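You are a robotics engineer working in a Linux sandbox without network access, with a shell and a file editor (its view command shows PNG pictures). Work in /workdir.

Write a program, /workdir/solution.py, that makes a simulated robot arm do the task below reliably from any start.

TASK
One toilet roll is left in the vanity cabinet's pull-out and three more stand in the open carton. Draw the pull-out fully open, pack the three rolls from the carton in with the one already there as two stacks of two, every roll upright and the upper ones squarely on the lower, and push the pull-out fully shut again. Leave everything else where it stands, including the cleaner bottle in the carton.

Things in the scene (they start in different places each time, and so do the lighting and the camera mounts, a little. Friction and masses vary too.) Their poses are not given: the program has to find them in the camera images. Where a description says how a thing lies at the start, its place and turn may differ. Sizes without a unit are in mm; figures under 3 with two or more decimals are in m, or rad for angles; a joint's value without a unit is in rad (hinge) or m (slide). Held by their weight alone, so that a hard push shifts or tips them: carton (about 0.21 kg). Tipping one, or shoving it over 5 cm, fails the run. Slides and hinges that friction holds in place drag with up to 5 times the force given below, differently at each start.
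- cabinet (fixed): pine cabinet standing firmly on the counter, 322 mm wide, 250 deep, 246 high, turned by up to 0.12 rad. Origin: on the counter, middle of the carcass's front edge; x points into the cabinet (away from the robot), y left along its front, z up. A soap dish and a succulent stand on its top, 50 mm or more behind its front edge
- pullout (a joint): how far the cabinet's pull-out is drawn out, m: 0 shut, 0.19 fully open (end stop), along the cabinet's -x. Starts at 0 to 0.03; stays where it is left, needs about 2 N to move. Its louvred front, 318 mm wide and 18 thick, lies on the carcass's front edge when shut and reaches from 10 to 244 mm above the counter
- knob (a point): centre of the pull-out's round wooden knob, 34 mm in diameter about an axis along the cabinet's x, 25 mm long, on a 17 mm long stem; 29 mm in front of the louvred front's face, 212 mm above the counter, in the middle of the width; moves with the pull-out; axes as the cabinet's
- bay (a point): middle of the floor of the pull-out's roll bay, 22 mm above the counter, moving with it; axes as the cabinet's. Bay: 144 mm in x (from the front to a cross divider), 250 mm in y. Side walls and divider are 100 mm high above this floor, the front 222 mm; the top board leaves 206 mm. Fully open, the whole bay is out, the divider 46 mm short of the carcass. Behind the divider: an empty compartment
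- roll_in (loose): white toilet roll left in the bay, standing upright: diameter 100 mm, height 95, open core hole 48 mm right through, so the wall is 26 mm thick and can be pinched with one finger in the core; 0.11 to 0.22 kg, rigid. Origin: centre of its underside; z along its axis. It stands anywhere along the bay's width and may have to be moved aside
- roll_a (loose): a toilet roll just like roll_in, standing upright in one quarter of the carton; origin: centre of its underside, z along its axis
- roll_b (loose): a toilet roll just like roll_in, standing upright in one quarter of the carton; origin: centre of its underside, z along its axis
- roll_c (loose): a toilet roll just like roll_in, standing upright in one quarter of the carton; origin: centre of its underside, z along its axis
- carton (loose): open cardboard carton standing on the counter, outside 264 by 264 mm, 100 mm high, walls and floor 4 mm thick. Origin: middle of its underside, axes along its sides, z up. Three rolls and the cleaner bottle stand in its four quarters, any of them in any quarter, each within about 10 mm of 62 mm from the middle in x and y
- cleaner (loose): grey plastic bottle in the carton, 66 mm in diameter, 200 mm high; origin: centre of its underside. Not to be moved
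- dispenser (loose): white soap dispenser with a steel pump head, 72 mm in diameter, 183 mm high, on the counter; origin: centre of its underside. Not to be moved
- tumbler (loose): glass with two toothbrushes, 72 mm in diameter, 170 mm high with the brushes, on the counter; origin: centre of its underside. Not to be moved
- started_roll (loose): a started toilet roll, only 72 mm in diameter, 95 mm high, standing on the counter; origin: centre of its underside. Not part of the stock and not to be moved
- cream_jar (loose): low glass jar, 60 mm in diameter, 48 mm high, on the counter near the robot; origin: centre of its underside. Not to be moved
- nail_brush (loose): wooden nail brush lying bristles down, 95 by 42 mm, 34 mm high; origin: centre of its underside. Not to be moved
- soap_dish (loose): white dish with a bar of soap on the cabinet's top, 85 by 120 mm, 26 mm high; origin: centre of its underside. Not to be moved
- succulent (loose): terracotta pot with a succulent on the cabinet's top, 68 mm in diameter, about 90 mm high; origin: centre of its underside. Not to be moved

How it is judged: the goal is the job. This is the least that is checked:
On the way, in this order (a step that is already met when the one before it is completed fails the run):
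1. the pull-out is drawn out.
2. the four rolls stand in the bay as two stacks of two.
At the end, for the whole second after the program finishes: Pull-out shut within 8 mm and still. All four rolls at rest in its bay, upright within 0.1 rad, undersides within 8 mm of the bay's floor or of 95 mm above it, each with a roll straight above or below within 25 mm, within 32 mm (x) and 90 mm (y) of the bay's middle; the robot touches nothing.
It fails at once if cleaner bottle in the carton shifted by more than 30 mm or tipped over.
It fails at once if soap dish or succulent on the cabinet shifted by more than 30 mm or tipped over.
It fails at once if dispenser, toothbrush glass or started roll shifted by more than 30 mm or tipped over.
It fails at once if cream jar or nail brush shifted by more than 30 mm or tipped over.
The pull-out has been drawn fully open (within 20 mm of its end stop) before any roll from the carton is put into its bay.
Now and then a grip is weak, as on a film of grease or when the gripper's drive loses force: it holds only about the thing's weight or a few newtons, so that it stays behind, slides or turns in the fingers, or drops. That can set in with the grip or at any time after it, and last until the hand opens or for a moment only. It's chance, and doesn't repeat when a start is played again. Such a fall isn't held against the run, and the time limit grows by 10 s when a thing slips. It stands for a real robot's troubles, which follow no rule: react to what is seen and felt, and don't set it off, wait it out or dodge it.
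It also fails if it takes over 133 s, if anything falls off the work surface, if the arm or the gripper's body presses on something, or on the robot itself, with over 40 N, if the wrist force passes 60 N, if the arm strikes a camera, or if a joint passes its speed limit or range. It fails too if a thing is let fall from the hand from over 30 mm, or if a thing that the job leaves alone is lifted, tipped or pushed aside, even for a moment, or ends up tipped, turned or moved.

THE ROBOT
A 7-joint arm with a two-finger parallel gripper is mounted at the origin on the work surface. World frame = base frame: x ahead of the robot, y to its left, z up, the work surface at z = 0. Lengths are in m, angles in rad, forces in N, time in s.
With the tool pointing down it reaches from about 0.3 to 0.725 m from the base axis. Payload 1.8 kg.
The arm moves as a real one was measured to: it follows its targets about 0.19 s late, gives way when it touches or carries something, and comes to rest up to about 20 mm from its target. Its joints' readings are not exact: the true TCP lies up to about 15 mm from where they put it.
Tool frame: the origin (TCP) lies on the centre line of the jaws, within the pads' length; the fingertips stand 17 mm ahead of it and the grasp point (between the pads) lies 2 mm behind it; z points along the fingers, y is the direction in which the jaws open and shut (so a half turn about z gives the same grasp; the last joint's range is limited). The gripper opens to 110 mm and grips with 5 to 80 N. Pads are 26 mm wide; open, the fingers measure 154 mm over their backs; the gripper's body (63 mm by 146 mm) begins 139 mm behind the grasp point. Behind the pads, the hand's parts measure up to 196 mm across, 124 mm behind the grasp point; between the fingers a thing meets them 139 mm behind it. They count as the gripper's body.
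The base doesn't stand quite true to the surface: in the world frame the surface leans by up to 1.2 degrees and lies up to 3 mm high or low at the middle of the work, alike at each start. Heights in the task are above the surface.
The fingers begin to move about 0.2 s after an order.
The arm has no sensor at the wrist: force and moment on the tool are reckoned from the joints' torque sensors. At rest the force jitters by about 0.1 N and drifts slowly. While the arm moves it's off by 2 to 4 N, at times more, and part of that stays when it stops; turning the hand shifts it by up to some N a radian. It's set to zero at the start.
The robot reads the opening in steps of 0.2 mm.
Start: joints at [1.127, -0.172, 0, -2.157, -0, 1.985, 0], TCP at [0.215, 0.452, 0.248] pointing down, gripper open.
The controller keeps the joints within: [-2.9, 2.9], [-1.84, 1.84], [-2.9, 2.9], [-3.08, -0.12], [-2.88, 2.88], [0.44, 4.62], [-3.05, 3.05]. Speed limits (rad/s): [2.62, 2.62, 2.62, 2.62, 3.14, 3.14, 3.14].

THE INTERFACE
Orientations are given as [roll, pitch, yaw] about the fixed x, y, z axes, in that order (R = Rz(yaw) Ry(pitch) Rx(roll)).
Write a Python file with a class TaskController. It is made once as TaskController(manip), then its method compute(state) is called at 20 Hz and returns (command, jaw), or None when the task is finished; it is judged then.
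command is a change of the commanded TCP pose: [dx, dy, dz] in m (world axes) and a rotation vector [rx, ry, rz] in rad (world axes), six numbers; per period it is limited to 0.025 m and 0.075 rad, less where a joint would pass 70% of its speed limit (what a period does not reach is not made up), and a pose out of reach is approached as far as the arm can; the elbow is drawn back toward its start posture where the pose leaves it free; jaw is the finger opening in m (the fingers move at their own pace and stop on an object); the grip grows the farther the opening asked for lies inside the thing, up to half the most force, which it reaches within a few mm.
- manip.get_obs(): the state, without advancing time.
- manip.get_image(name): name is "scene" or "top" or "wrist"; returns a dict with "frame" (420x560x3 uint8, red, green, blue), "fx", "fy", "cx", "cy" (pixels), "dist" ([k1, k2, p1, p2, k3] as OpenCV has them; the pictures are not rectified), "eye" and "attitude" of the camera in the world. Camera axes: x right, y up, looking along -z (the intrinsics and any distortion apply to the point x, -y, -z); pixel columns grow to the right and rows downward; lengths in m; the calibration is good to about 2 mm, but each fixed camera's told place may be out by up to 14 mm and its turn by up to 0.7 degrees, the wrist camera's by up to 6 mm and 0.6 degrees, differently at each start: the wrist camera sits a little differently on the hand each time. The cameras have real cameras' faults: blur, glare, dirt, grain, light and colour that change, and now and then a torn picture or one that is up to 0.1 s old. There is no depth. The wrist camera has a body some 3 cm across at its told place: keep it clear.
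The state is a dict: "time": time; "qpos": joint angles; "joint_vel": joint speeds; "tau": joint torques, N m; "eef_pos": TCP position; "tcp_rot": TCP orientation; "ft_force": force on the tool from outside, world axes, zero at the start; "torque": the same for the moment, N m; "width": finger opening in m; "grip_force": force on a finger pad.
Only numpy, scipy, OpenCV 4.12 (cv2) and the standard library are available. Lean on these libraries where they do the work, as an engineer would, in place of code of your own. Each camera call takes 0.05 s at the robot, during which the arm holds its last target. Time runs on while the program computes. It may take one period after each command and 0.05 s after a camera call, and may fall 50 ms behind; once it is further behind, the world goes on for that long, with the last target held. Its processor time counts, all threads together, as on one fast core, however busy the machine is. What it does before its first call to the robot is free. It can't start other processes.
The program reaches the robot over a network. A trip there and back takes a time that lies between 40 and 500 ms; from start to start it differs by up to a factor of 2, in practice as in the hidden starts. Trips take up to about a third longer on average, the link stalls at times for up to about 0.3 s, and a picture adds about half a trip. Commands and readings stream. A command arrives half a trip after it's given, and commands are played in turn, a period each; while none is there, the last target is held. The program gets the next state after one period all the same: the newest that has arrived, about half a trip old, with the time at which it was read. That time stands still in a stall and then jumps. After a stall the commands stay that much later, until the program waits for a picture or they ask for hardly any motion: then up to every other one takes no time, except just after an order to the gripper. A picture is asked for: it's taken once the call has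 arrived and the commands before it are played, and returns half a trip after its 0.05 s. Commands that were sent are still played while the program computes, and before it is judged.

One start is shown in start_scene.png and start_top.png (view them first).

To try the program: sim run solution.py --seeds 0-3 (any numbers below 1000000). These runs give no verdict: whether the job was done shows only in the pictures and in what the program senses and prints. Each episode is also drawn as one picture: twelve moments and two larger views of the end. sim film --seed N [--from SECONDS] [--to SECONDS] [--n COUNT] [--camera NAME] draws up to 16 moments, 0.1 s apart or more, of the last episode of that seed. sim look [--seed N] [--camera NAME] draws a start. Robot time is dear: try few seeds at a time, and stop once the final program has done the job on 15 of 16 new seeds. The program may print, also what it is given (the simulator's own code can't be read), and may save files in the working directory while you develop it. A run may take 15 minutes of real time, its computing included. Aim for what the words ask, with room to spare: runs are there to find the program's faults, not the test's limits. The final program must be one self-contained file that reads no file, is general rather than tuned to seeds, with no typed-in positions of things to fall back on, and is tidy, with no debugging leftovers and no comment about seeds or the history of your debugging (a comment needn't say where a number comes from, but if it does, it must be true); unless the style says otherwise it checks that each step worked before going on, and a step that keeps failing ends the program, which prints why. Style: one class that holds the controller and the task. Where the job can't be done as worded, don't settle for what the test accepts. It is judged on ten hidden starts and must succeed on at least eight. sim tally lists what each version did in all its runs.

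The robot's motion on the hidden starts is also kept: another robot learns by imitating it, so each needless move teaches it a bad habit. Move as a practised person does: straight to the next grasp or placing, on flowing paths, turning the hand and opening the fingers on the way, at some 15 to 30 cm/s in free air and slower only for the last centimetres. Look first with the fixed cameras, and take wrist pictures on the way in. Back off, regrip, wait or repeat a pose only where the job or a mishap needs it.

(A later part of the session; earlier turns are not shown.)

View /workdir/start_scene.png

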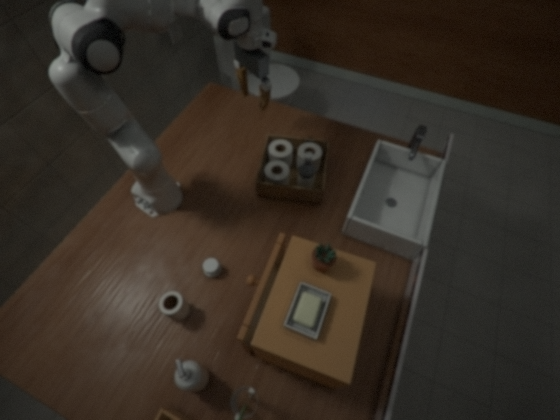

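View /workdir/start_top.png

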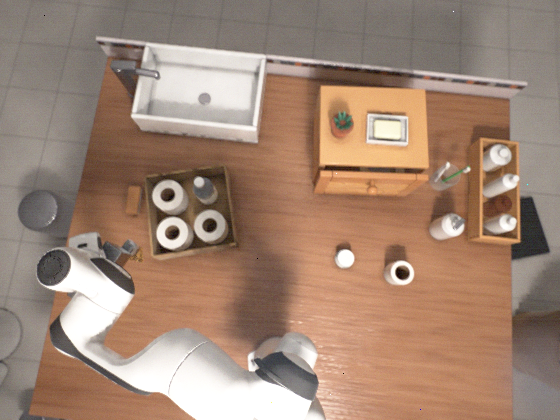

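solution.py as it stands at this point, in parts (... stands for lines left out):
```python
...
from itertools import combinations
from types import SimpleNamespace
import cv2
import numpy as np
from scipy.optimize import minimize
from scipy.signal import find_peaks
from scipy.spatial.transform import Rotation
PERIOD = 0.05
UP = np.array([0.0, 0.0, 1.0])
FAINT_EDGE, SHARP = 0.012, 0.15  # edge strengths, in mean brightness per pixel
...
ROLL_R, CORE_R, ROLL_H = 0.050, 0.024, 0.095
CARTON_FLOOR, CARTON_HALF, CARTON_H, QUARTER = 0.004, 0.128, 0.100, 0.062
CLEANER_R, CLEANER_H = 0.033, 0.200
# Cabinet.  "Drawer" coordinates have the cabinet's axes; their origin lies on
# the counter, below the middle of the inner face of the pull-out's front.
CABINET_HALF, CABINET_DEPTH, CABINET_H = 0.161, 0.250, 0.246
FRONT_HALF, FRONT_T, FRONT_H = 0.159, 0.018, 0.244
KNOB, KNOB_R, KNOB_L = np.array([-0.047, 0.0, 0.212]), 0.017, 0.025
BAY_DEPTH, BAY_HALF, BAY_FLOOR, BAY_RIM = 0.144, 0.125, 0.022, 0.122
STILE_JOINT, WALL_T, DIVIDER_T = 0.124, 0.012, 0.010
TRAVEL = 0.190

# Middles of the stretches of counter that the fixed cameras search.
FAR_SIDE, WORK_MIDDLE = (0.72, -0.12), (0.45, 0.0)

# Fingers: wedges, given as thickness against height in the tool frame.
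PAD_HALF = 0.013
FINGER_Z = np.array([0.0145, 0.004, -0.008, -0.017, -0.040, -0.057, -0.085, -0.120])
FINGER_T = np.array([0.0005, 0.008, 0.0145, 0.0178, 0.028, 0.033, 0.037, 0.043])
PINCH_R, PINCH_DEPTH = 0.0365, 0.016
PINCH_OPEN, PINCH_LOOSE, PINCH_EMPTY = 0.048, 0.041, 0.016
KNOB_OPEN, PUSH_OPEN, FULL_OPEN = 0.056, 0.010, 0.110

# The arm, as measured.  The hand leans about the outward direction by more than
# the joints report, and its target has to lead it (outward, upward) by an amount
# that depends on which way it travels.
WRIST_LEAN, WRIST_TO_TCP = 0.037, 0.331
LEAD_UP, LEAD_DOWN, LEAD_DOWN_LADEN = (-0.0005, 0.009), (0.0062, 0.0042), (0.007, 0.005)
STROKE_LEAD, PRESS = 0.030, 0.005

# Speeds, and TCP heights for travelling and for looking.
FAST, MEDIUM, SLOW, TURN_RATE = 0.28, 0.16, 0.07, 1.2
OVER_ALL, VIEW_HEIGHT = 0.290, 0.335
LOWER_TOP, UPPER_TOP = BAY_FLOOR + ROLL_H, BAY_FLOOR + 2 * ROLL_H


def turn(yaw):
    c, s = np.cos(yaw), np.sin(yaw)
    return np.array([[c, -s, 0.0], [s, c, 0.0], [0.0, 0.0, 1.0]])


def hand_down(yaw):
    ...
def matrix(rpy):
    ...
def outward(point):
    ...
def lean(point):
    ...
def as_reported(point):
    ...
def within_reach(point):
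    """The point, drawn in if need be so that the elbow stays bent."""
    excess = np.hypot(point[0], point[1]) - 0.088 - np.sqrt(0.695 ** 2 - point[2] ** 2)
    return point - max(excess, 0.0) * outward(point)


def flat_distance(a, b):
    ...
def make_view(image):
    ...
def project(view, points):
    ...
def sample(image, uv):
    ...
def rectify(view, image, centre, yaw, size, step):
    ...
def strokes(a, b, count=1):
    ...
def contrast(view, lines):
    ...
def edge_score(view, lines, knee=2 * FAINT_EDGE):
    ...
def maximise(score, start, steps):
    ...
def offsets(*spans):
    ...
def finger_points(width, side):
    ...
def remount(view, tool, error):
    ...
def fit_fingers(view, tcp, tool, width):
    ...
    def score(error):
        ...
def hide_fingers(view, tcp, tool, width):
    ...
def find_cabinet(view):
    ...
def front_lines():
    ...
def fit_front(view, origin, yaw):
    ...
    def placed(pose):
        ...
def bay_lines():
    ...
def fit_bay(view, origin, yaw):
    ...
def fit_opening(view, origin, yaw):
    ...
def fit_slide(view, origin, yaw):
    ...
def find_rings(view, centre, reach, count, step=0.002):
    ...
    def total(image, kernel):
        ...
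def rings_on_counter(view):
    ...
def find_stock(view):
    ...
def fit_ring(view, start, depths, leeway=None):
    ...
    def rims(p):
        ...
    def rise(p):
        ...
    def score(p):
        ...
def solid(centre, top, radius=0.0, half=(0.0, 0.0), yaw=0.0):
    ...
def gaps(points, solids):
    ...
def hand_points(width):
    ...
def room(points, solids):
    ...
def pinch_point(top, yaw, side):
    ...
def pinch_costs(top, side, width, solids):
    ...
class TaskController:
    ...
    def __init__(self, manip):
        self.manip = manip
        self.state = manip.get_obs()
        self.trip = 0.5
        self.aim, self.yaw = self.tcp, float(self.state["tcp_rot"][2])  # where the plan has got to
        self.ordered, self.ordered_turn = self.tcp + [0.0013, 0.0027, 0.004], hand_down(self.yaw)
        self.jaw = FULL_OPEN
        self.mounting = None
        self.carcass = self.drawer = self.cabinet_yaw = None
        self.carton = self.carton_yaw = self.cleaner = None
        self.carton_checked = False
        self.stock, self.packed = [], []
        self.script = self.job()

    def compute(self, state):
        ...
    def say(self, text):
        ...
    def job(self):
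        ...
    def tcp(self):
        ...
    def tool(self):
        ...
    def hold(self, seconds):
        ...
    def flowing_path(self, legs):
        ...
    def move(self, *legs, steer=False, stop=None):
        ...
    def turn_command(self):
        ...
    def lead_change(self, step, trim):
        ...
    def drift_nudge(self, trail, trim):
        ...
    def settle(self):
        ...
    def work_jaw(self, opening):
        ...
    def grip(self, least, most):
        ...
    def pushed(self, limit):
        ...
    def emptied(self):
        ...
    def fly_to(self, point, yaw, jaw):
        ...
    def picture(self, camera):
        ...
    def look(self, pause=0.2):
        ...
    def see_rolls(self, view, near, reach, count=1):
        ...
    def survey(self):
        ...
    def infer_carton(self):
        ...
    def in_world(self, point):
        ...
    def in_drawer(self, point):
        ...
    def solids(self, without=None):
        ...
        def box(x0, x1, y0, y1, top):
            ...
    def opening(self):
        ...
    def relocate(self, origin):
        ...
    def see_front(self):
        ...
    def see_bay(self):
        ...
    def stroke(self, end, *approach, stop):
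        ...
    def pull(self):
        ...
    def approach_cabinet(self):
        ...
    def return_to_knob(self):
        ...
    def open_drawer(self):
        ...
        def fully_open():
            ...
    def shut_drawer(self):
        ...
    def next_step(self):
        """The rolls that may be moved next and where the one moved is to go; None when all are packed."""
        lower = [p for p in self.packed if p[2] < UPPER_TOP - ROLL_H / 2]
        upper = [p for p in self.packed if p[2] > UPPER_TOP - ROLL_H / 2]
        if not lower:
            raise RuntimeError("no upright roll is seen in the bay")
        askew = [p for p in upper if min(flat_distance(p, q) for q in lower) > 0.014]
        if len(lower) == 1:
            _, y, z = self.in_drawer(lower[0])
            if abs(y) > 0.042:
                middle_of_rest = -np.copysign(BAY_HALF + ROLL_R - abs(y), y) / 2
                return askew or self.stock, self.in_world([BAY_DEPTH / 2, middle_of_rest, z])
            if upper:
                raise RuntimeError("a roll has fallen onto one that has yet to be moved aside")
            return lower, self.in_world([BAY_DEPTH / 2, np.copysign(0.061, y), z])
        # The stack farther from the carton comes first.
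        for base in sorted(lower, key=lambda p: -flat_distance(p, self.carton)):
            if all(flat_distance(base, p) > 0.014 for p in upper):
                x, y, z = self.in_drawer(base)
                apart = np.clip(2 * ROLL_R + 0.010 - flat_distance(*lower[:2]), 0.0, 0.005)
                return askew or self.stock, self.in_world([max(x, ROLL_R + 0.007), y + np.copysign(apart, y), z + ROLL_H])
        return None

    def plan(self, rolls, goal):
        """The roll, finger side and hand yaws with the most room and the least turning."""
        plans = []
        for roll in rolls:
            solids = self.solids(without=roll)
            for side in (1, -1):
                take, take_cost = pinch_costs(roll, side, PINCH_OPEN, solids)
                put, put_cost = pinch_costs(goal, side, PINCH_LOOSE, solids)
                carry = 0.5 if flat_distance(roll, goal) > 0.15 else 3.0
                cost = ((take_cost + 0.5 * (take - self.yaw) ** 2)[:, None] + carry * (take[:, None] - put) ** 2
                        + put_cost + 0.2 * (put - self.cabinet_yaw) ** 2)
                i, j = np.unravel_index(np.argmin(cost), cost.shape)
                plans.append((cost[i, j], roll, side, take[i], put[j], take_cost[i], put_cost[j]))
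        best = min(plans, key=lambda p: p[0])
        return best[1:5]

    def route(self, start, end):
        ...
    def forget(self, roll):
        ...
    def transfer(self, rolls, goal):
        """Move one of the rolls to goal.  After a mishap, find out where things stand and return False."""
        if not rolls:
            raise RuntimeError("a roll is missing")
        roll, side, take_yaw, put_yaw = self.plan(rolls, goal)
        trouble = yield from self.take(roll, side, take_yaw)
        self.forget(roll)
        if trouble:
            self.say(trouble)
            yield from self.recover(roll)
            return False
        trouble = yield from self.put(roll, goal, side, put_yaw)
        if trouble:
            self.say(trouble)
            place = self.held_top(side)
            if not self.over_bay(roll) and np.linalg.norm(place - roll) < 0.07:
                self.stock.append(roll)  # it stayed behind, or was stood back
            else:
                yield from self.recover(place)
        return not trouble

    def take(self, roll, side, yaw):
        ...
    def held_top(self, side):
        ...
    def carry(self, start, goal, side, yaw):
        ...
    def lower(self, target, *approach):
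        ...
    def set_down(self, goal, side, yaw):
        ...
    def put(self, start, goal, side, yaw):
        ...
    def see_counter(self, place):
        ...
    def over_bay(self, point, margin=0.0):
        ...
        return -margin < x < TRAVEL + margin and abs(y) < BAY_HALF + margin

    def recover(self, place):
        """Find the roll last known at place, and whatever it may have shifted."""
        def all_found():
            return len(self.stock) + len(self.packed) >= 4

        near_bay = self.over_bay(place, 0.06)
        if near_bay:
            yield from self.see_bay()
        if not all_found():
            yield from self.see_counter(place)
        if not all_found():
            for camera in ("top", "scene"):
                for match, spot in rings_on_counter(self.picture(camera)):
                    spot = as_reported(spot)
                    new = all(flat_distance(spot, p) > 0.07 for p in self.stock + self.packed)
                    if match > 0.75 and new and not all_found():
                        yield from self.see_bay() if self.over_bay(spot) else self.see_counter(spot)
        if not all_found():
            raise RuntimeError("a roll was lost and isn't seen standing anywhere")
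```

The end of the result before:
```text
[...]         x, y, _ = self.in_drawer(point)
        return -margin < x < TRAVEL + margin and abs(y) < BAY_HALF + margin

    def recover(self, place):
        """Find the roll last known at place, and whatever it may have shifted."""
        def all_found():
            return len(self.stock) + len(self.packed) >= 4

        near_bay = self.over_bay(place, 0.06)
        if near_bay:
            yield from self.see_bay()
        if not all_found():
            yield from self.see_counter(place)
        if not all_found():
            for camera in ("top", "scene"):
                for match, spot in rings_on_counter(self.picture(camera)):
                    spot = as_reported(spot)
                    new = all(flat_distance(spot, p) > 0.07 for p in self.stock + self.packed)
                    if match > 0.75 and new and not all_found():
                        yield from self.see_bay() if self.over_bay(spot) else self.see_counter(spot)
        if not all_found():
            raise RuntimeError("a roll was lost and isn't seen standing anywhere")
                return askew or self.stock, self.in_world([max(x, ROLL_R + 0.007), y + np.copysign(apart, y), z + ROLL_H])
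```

```bash
cd /workdir; python3 - <<'E'
s=open('vis.py').read()
s=s.replace("- 0.088 - np.sqrt(0.695 ** 2 - point[2] ** 2)","- WRIST_OFFSET - np.sqrt(ARM_SPAN ** 2 - point[2] ** 2)")
s=s.replace("WRIST_LEAN, WRIST_TO_TCP = 0.037, 0.331\n","WRIST_LEAN, WRIST_TO_TCP, WRIST_OFFSET, ARM_SPAN = 0.037, 0.331, 0.088, 0.695\n")
s=s.replace("STROKE_LEAD, PRESS =","LEAD_AT_START = np.array([0.0013, 0.0027, 0.004])\nSTROKE_LEAD, PRESS =")
s=s.replace("# The arm, as measured.  The hand leans about the outward direction by more than\n# the joints report, and its target has to lead it (outward, upward) by an amount\n# that depends on which way it travels.","# The arm.  The hand leans about the outward direction by more than the joints\n# report, and its target has to lead it (outward, upward) by an amount that\n# depends on which way it travels.")
s=s.replace("LOWER_TOP, UPPER_TOP = BAY_FLOOR + ROLL_H, BAY_FLOOR + 2 * ROLL_H","").replace("TRAVEL = 0.190\n","TRAVEL = 0.190\nLOWER_TOP, UPPER_TOP = BAY_FLOOR + ROLL_H, BAY_FLOOR + 2 * ROLL_H\n").replace("0.290, 0.335\n\n\n\n","0.290, 0.335\n\n\n")
s=s.replace("PINCH_R, PINCH_DEPTH =","\n# The pinch (TCP from the roll's axis and below its top), and finger openings.\nPINCH_R, PINCH_DEPTH =")
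open('vis.py','w').write(s)
c=open('ctl.py').read()
c=c.replace("self.tcp + [0.0013, 0.0027, 0.004], hand_down(self.yaw)","self.tcp + LEAD_AT_START, hand_down(self.yaw)  # the arm's target")
c=c.replace("                return askew or self.stock, self.in_world([max(x, ROLL_R + 0.007), y + np.copysign(apart, y), z + ROLL_H])","                goal = [max(x, ROLL_R + 0.007), y + np.copysign(apart, y), z + ROLL_H]\n                return askew or self.stock, self.in_world(goal)")
c=c.replace(", take_cost[i], put_cost[j]))","))").replace('''        best = min(plans, key=lambda p: p[0])
        self.note("plan", *best[2:])
        return best[1:5]''','''        return min(plans, key=lambda p: p[0])[1:]''')
c=c.replace("np.linalg.norm(place - roll) < 0.07","flat_distance(place, roll) < 0.03")
c=c.replace("        near_bay = self.over_bay(place, 0.06)\n        if near_bay:","        if self.over_bay(place, 0.06):")
c=c.replace("        self.stock, self.packed = [], []\n","        self.stock, self.packed = [], []  # rolls outside the bay, and in it\n")
c=c.replace("        self.trip = 0.5\n","        self.trip = 0.5  # the link's round trip, timed at each picture\n")
open('ctl.py','w').write(c)
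E
cat vis.py ctl.py | grep -v 'self.note(' > solution.py; awk 'length>120' solution.py; sed -n 330,745p solution.py
```

```text
        _, value, _, spot = cv2.minMaxLoc(match)
        cv2.circle(match, spot, round(1.6 * ROLL_R / step), 0, -1)
        found.append((value, corner + axes @ (np.array(spot) + half)))
    return found


def rings_on_counter(view):
    return find_rings(view, np.r_[WORK_MIDDLE, CARTON_FLOOR + ROLL_H], (0.3, 0.6), 6, 0.003)


def find_stock(view):
    """Mean match and tops of the three rolls that best make three corners of the carton's square."""
    best = 0.0, None
    for trio in combinations(rings_on_counter(view), 3):
        matches, tops = zip(*trio)
        sides = sorted(flat_distance(a, b) for a, b in combinations(tops, 2))
        square = np.allclose(sides, 2 * QUARTER * np.sqrt([1, 1, 2]), atol=0.038)
        if square and np.mean(matches) > best[0]:
            best = np.mean(matches), np.array(tops)
    return best


def fit_ring(view, start, depths, leeway=None):
    """Centre of an upright roll's top, and the share of its visible rims that fit.

    The top is sought from depths[0] to depths[1] below start.  With a leeway
    the roll is known to be about that close to start sideways.
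    """
    angle = np.linspace(0, 2 * np.pi, 17)
    angle = np.linspace(angle[:-1], angle[1:], 6, axis=1)
    circle = np.stack([np.cos(angle), np.sin(angle), 0 * angle], axis=-1)

    def rims(p):
        # Glare spreads the white face over both of its rims; p[3] allows for that.
        return np.concatenate([(ROLL_R + p[3]) * circle[:, ::-1], (CORE_R - p[3]) * circle]) + p[:3]

    def rise(p):
        return contrast(view, rims(p))[:, 2]

    def score(p):
        doubt = (flat_distance(p, start) / (leeway or np.inf)) ** 2 + (p[3] / 0.002) ** 2
        return np.sqrt(np.maximum(rise(p), 0)).mean() / (1 + 0.05 * doubt)

    down = -UP if leeway else (start - view.eye) / (view.eye[2] - start[2])
    p = max((np.r_[start + d * down, 0.0] for d in np.arange(*depths, 0.002)), key=score)
    for _ in range(2):
        p, _ = maximise(score, p, [0.0015, 0.0015, 0.003, 0.0005])
    seen = rise(p)[sample(view.clear, project(view, rims(p))).min(axis=1) > 0.99]
    return p[:3], np.mean(seen > 0.15 * np.percentile(seen, 75) + 0.003) if len(seen) >= 10 else 0.0


# ---------------------------------------------------------------- free space

def solid(centre, top, radius=0.0, half=(0.0, 0.0), yaw=0.0):
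    """An upright prism whose footprint is a rectangle widened by radius."""
    return np.array([centre[0], centre[1], top, radius, half[0], half[1], yaw])


def gaps(points, solids):
    """Sideways distance of each point from each solid: (..., solid)."""
    x, y, _, radius, hx, hy, yaw = np.transpose(solids)
    dx, dy = points[..., :1] - x, points[..., 1:2] - y
    u = np.abs(dx * np.cos(yaw) + dy * np.sin(yaw)) - hx
    v = np.abs(dy * np.cos(yaw) - dx * np.sin(yaw)) - hy
    return np.hypot(np.maximum(u, 0), np.maximum(v, 0)) + np.minimum(np.maximum(u, v), 0) - radius


def hand_points(width):
    fingers = [finger_points(width, side) for side in (1, -1)]
    fingers += [f.mean(axis=0) for f in fingers]
    body = [[x, y, -0.141] for x in (-0.032, 0.032) for y in np.linspace(-0.073, 0.073, 7)]
    return np.vstack([f.reshape(-1, 3) for f in fingers] + [body])


def room(points, solids):
    """Least distance of a set of points (..., point, 3) from the solids."""
    beside, above = gaps(points, solids), points[..., 2:] - np.array(solids)[:, 2]
    distance = np.where(above > 0, np.hypot(np.maximum(beside, 0), above), beside)
    return distance.min(axis=(-1, -2))


def pinch_point(top, yaw, side):
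    """TCP that pinches the roll's wall, the finger on tool side `side` outside it."""
    return top + side * PINCH_R * hand_down(yaw)[:, 1] - PINCH_DEPTH * UP


def pinch_costs(top, side, width, solids):
    """Hand yaws for pinching a roll at top, and what the lack of room at each costs."""
    yaws = np.arctan2(top[1], top[0]) + np.arange(-2.4, 2.41, 0.06)
    hand = hand_points(width)
    points = np.array([hand @ hand_down(y).T + pinch_point(top, y, side) for y in yaws])
    return yaws, (np.maximum(0.020 - room(points, solids), 0) / 0.006) ** 2


class TaskController:
    """The task is one generator that yields a motion command each period."""

    def __init__(self, manip):
        self.manip = manip
        self.state = manip.get_obs()
        self.trip = 0.5  # the link's round trip, timed at each picture
        self.aim, self.yaw = self.tcp, float(self.state["tcp_rot"][2])  # where the plan has got to
        self.ordered, self.ordered_turn = self.tcp + LEAD_AT_START, hand_down(self.yaw)  # the arm's target
        self.jaw = FULL_OPEN
        self.mounting = None
        self.carcass = self.drawer = self.cabinet_yaw = None
        self.carton = self.carton_yaw = self.cleaner = None
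        self.carton_checked = False
        self.stock, self.packed = [], []  # rolls outside the bay, and in it
        self.script = self.job()

    def compute(self, state):
        self.state = state
        try:
            return next(self.script), self.jaw
        except StopIteration:
            return None
        except RuntimeError as why:
            self.say(f"Stopped: {why}")
            return None

    def say(self, text):
        print(f"{self.state['time']:5.1f} s  {text}")

    def job(self):
        self.survey()
        yield from self.approach_cabinet()
        yield from self.open_drawer()
        mishaps = 0
        while step := self.next_step():
            if self.opening() < TRAVEL - 0.018:
                self.say("The pull-out has been nudged in.")
                yield from self.return_to_knob()
                yield from self.open_drawer()
            elif not (yield from self.transfer(*step)):
                mishaps += 1
                if mishaps > 5:
                    raise RuntimeError("moving the rolls keeps failing")
        yield from self.shut_drawer()

    # ------------------------------------------------------------ motion

    @property
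    def tcp(self):
        return np.array(self.state["eef_pos"], float)

    @property
    def tool(self):
        return lean(self.tcp) @ matrix(self.state["tcp_rot"])

    def hold(self, seconds):
        for _ in range(round(seconds / PERIOD)):
            yield np.zeros(6)

    def flowing_path(self, legs):
        """Poses a period apart through the legs, corners rounded, and the jaw orders on the way."""
        knots, times, jaws = [np.r_[self.aim, self.yaw]], [0.0], []
        window = np.hanning(11)[1:-1]
        for point, speed, *rest in legs:
            knot = np.r_[within_reach(point), rest[0] if rest else knots[-1][3]]
            step = knot - knots[-1]
            jaws += [(times[-1] / PERIOD + len(window) / 2, jaw) for jaw in rest[1:]]
            times.append(times[-1] + max(np.linalg.norm(step[:3]) / speed, abs(step[3]) / TURN_RATE, 1e-3))
            knots.append(knot)
        clock = np.arange(2 - len(window), times[-1] / PERIOD + len(window)) * PERIOD
        path = [np.convolve(np.interp(clock, times, k), window / window.sum(), "valid") for k in np.transpose(knots)]
        return np.transpose(path), jaws

    def move(self, *legs, steer=False, stop=None):
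        """Follow legs of (point, speed[, yaw[, jaw]]); False if stop() cut that short.

        With steer, the arm's drift across the path is taken out on the way.
        """
        path, jaws = self.flowing_path(legs)
        trim, trail = np.zeros(3), []
        for tick, pose in enumerate(path):
            if stop and stop():
                return False
            while jaws and jaws[0][0] <= tick:
                self.jaw = jaws.pop(0)[1]
            step = pose[:3] - self.aim
            command = step + self.lead_change(step, trim)
            if steer and np.linalg.norm(step) > 2e-4:
                trail = trail[-24:] + [(pose[:3], step / np.linalg.norm(step), trim)]
            if trail:
                nudge = self.drift_nudge(trail, trim)
                trim, command = trim + nudge, command + nudge
            self.aim, self.yaw = pose[:3], pose[3]
            self.ordered = self.ordered + command
            yield np.r_[command, self.turn_command()]
        return True

    def turn_command(self):
        wanted = lean(self.aim).T @ hand_down(self.yaw)
        twist = Rotation.from_matrix(wanted @ self.ordered_turn.T).as_rotvec()
        twist[:2] = np.clip(twist[:2], -0.005, 0.005)
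        self.ordered_turn = Rotation.from_rotvec(twist).as_matrix() @ self.ordered_turn
        return twist

    def lead_change(self, step, trim):
        """Ease the target's lead toward what the joints' friction needs for going up or down."""
        if abs(step[2]) < np.hypot(step[0], step[1]):
            return np.zeros(3)
        out, up = LEAD_UP if step[2] > 0 else LEAD_DOWN_LADEN if self.jaw == 0.0 else LEAD_DOWN
        lead, radial = self.ordered - trim - self.aim, outward(self.aim)
        return ((out - lead @ radial) * radial + (up - lead[2]) * UP) * min(abs(step[2]) / 0.008, 0.4)

    def drift_nudge(self, trail, trim):
        """Readings come late, so they are compared with the nearest point passed, as trimmed then."""
        point, heading, trim_then = min(trail, key=lambda passed: np.linalg.norm(passed[0] - self.tcp))
        wanted = trim_then + point - self.tcp - trim
        wanted -= heading * (wanted @ heading)
        if point[2] > 0.215:  # higher up, the outward error passes by itself
            wanted -= outward(point) * (wanted @ outward(point))
        return np.clip(0.25 * wanted, -0.001, 0.001)

    def settle(self):
        """Wait until the readings show the arm at rest after the last command."""
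        start, past = self.state["time"], []
        while (now := self.state["time"]) < start + 2.0:
            past = [p for p in past if p[0] > now - 0.16] + [(now, self.tcp)]
            if now > max(start + self.trip, past[0][0]) + 0.09 and np.linalg.norm(self.tcp - past[0][1]) < 0.0007:
                break
            yield np.zeros(6)

    def work_jaw(self, opening):
        """Order the opening and wait until the fingers have moved and stopped."""
        self.jaw = opening
        start, before = self.state["time"], self.state["width"]
        since, last = start, before
        while (now := self.state["time"]) < start + 1.5:
            if abs(self.state["width"] - last) > 0.0005:
                since, last = now, self.state["width"]
            elif abs(last - before) > 0.002 and now > since + 0.09:
                break
            yield np.zeros(6)

    def grip(self, least, most):
        """Close the fingers; True if they hold something between least and most thick."""
        yield from self.work_jaw(0.0)
        self.aim = self.tcp
        return least < self.state["width"] < most

    def pushed(self, limit):
        """A test that is true once the force on the hand has changed by more than limit."""
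        rest = np.array(self.state["ft_force"])
        return lambda: np.linalg.norm(self.state["ft_force"] - rest) > limit

    def emptied(self):
        return self.state["width"] < PINCH_EMPTY

    def fly_to(self, point, yaw, jaw):
        """Take the empty hand up out of where it is, across, and to point."""
        height = OVER_ALL if flat_distance(self.aim, point) > 0.07 else min(self.aim[2], OVER_ALL)
        over = np.r_[point[:2], max(point[2], height)]
        rise = [(np.r_[self.aim[:2], min(over[2], OVER_ALL)], FAST)] if self.aim[2] < min(over[2], OVER_ALL) else []
        yield from self.move(*rise, (over, FAST, yaw, jaw), (point, 0.8 * FAST))

    # ------------------------------------------------------------ seeing

    def picture(self, camera):
        asked = self.state["time"]
        image = self.manip.get_image(camera)
        self.state = self.manip.get_obs()
        self.trip = float(np.clip((self.state["time"] - asked) / 1.3, 0.05, 0.6))
        return make_view(image)

    def look(self, pause=0.2):
        """A wrist picture at rest.  Motion goes on from where the arm really is."""
        yield from self.hold(pause)
        view = self.picture("wrist")
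        self.aim = self.tcp
        if np.linalg.norm(self.ordered - self.aim) > 0.025:  # the arm did not take every command in full
            self.ordered = self.aim + LEAD_DOWN[0] * outward(self.aim) + LEAD_DOWN[1] * UP
        view.eye, view.R = self.aim + lean(self.aim) @ (view.eye - self.aim), lean(self.aim) @ view.R
        hand = self.aim, self.tool, self.state["width"]
        if self.mounting is None:
            self.mounting = fit_fingers(view, *hand)
        view = remount(view, self.tool, self.mounting)
        hide_fingers(view, *hand)
        return view

    def see_rolls(self, view, near, reach, count=1):
        """Tops of the upright rolls within reach of near and at about its height."""
        tops = []
        for match, spot in find_rings(view, near, reach, count):
            if match > 0.65:
                top, share = fit_ring(view, spot, (-0.024, 0.025))
                if share > 0.7 and abs(top[2] - near[2]) < 0.022:
                    tops.append(top)
        return tops

    def survey(self):
        """Find the cabinet and the carton with the fixed cameras, which are averaged where they agree."""
        cabinets, stocks = [], []
        for _ in range(3):
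            for camera in ("top", "scene"):
                view = self.picture(camera)
                cabinets.append(find_cabinet(view))
                stocks.append(find_stock(view))
            _, edge, _ = max(cabinets, key=lambda found: found[0])
            match, tops = max(stocks, key=lambda found: found[0])
            edges = [np.r_[p, yaw] for _, p, yaw in cabinets if flat_distance(p, edge) < 0.06]
            if len(edges) > 1 and match > 0.75:
                break
        if len(edges) < 2 or match < 0.65:
            raise RuntimeError("the fixed cameras don't show the cabinet and three rolls in the carton")
        pose = np.mean(edges, axis=0)
        self.carcass, self.cabinet_yaw = as_reported(pose[:3]), pose[3]
        self.drawer = self.carcass - 0.015 * turn(self.cabinet_yaw)[:, 0]
        middles = [p.mean(axis=0) - tops.mean(axis=0) for m, p in stocks if m > 0.7 * match]
        shift = np.mean([d for d in middles if np.linalg.norm(d) < 0.045], axis=0)
        self.stock = [as_reported(p + shift) for p in tops]
        self.infer_carton()

    def infer_carton(self):
        """The rolls mark three quarters of the carton; the cleaner stands in the fourth."""
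        rolls = np.array(self.stock) @ [1, 1j, 0]
        rolls = np.roll(rolls, 1 - np.argmin(np.abs(rolls - rolls.mean())))
        quarters = np.array([-1j, 1, 1j]) * QUARTER * np.sqrt(2)
        if ((rolls[2] - rolls[1]) / (rolls[0] - rolls[1])).imag > 0:
            quarters = quarters.conj()
        spin = np.vdot(quarters - quarters.mean(), rolls - rolls.mean())
        spin /= abs(spin)
        middle = rolls.mean() - spin * quarters.mean()
        cleaner = middle - spin * quarters[1]
        self.carton, self.carton_yaw = np.array([middle.real, middle.imag, 0]), np.angle(spin) + np.pi / 4
        self.cleaner = np.array([cleaner.real, cleaner.imag, 0])

    def in_world(self, point):
        return self.drawer + turn(self.cabinet_yaw) @ point

    def in_drawer(self, point):
        return (point - self.drawer) @ turn(self.cabinet_yaw)

    def solids(self, without=None):
        """What the hand and a carried roll must keep clear of."""
        def box(x0, x1, y0, y1, top):
            centre = self.in_world([(x0 + x1) / 2, (y0 + y1) / 2, top])
            return solid(centre, centre[2], half=((x1 - x0) / 2, (y1 - y0) / 2), yaw=self.cabinet_yaw)

        things = [box(-FRONT_T, 0, -FRONT_HALF, FRONT_HALF, FRONT_H),
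                  box(self.opening(), self.opening() + CABINET_DEPTH, -CABINET_HALF, CABINET_HALF, CABINET_H),
                  box(BAY_DEPTH, BAY_DEPTH + 0.01, -BAY_HALF, BAY_HALF, BAY_RIM),
                  box(0, TRAVEL, BAY_HALF, BAY_HALF + 0.015, BAY_RIM),
                  box(0, TRAVEL, -BAY_HALF - 0.015, -BAY_HALF, BAY_RIM),
                  solid(self.cleaner, CLEANER_H, CLEANER_R + 0.010)]
        for yaw in self.carton_yaw + np.arange(4) * np.pi / 2:
            wall = self.carton + (CARTON_HALF + 0.002) * turn(yaw)[:, 0]
            things.append(solid(wall, CARTON_H, 0.008, (0.0, CARTON_HALF), yaw))
        return things + [solid(top, top[2], ROLL_R) for top in self.stock + self.packed if top is not without]

    # ------------------------------------------------------------ the pull-out

    def opening(self):
        return self.in_drawer(self.carcass)[0]

    def relocate(self, origin):
        """The pull-out is now at origin, and the rolls in it have come along."""
        self.packed = [p + origin - self.drawer for p in self.packed]
        self.drawer = origin

    def see_front(self):
        """Place the pull-out's front from above the knob; returns the picture that showed it."""
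        last = np.full(3, np.inf)
        for _ in range(4):
            view = yield from self.look()
            origin, yaw, fit = fit_front(view, self.drawer, self.cabinet_yaw)
            again, last = flat_distance(origin, last) < 0.003, origin
            if fit > (0.4 if again else 0.55):
                self.relocate(origin)
                self.cabinet_yaw = yaw
                return view
        raise RuntimeError("the pull-out's front can't be made out")

    def see_bay(self):
        """Look down into the bay, place it, and list the rolls that stand in it."""
        yield from self.fly_to(self.in_world([0.062, 0.010, VIEW_HEIGHT]), self.cabinet_yaw, KNOB_OPEN)
        for _ in range(3):
            view = yield from self.look()
            origin, fits = fit_bay(view, self.drawer, self.cabinet_yaw)
            if fits >= 6:
                break
        else:
            raise RuntimeError("the bay can't be made out")
        self.relocate(origin)
        lower, upper = [self.see_rolls(view, self.in_world([BAY_DEPTH / 2, 0, z]), (0.05, 0.12), 2)
                        for z in (LOWER_TOP, UPPER_TOP)]
        hidden = [p for p in self.packed if p[2] < UPPER_TOP - ROLL_H / 2
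                  and any(flat_distance(p, q) < 1.8 * ROLL_R for q in upper)
                  and all(flat_distance(p, q) > ROLL_R for q in lower)]
        self.packed = lower + hidden + upper

    def stroke(self, end, *approach, stop):
        """Slide the pull-out until the TCP is at end; the soft arm is aimed past it."""
        axis = turn(self.cabinet_yaw)[:, 0]
        along = axis * np.sign((end - (approach[-1][0] if approach else self.aim)) @ axis)
        legs = [*approach, (end - 0.008 * along, 0.9 * MEDIUM), (end + STROKE_LEAD * along, SLOW)]
        for _ in range(2):
            if not (yield from self.move(*legs, steer=bool(approach), stop=stop)):
                break
            yield from self.settle()
            short = (end - self.tcp) @ along
            if short < 0.006 or stop():
                break
            legs = [(self.aim + min(short + 0.005, 0.02) * along, SLOW)]

    def pull(self):
        """Grip the knob and draw it out to the end stop; False if it was missed or slipped."""
        knob = self.in_world(KNOB)
        reached = yield from self.move((knob + 0.055 * UP, MEDIUM, self.cabinet_yaw, KNOB_OPEN),
                                       (knob + 0.015 * UP, 0.7 * MEDIUM), (knob, SLOW),
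                                       steer=True, stop=self.pushed(14))
        if not (reached and (yield from self.grip(0.022, 0.038))):
            self.say("The fingers missed the knob.")
            yield from self.work_jaw(KNOB_OPEN)
```

```bash
cd /workdir; python3 - <<'E'
c=open('ctl.py').read()
a=c.index("        for _ in range(3):\n            view = yield from self.look()\n            origin, fits");b=c.index("        hidden = [p")
c=c[:a]+'''        for _ in range(3):
            view = yield from self.look()
            origin, fits = fit_bay(view, self.drawer, self.cabinet_yaw)
            self.note("bay", origin, origin - self.drawer, fits)
            lower, upper = [self.see_rolls(view, self.in_world([BAY_DEPTH / 2, 0, z]), (0.05, 0.12), 2)
                            for z in (LOWER_TOP, UPPER_TOP)]
            if fits >= 6 and (lower or upper):
                break
        else:
            raise RuntimeError("the bay with an upright roll in it can't be made out")
        self.relocate(origin)
'''+c[b:]
open('ctl.py','w').write(c)
E
cat vis.py ctl.py | grep -v 'self.note(' > solution.py; sim run solution.py --seeds 100-103
```

```text
seed 100: ran (55.6 s, 0.55 s of it while the program computed)
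  peaks (forces smoothed over 0.04 s; joint_speed as a share of its limit): {'wrist_N': 12.85, 'joint_speed': 0.35}
  printed:
     11.5 s  Pull-out drawn out 187 mm.
     23.2 s  Roll stands at x 0, y -69, z 0 mm from the middle of the bay's floor.
     35.4 s  Roll stands at x -1, y -72, z 97 mm from the middle of the bay's floor.
     47.8 s  Roll stands at x 16, y 44, z 96 mm from the middle of the bay's floor.
     54.1 s  Pull-out shut, gap 0.0 mm.
seed 101: ran (61.92 s, 0.54 s of it while the program computed)
  peaks (forces smoothed over 0.04 s; joint_speed as a share of its limit): {'wrist_N': 12.2, 'joint_speed': 0.35}
  printed:
     12.5 s  Pull-out drawn out 189 mm.
     25.9 s  Roll stands at x 0, y -63, z 1 mm from the middle of the bay's floor.
     39.9 s  Roll stands at x -2, y -63, z 96 mm from the middle of the bay's floor.
     53.8 s  Roll stands at x -2, y 54, z 96 mm from the middle of the bay's floor.
     60.4 s  Pull-out shut, gap 0.0 mm.
seed 102: ran (59.12 s, 0.51 s of it while the program computed)
  peaks (forces smoothed over 0.04 s; joint_speed as a share of its limit): {'wrist_N': 15.33, 'joint_speed': 0.48}
  printed:
     11.7 s  Pull-out drawn out 189 mm.
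     24.9 s  Roll stands at x -2, y -59, z 2 mm from the middle of the bay's floor.
     38.5 s  Roll stands at x -5, y -59, z 97 mm from the middle of the bay's floor.
     51.1 s  Roll stands at x 6, y 55, z 96 mm from the middle of the bay's floor.
     57.6 s  Pull-out shut, gap 0.0 mm.
seed 103: ran (66.66 s, 0.59 s of it while the program computed)
  peaks (forces smoothed over 0.04 s; joint_speed as a share of its limit): {'wrist_N': 12.11, 'joint_speed': 0.28}
  printed:
     11.6 s  Pull-out drawn out 189 mm.
     18.1 s  Roll stands at x -3, y -56, z 0 mm from the middle of the bay's floor.
     32.2 s  Roll stands at x -1, y 60, z 1 mm from the middle of the bay's floor.
     45.2 s  Roll stands at x -3, y -55, z 95 mm from the middle of the bay's floor.
     58.7 s  Roll stands at x -1, y 62, z 95 mm from the middle of the bay's floor.
     65.2 s  Pull-out shut, gap 0.0 mm.
seed 100 drawn, picture: /workdir/pics/film_40_100.png
seed 101 drawn, picture: /workdir/pics/film_40_101.png
seed 102 drawn, picture: /workdir/pics/film_40_102.png
seed 103 drawn, picture: /workdir/pics/film_40_103.png
4 run
```

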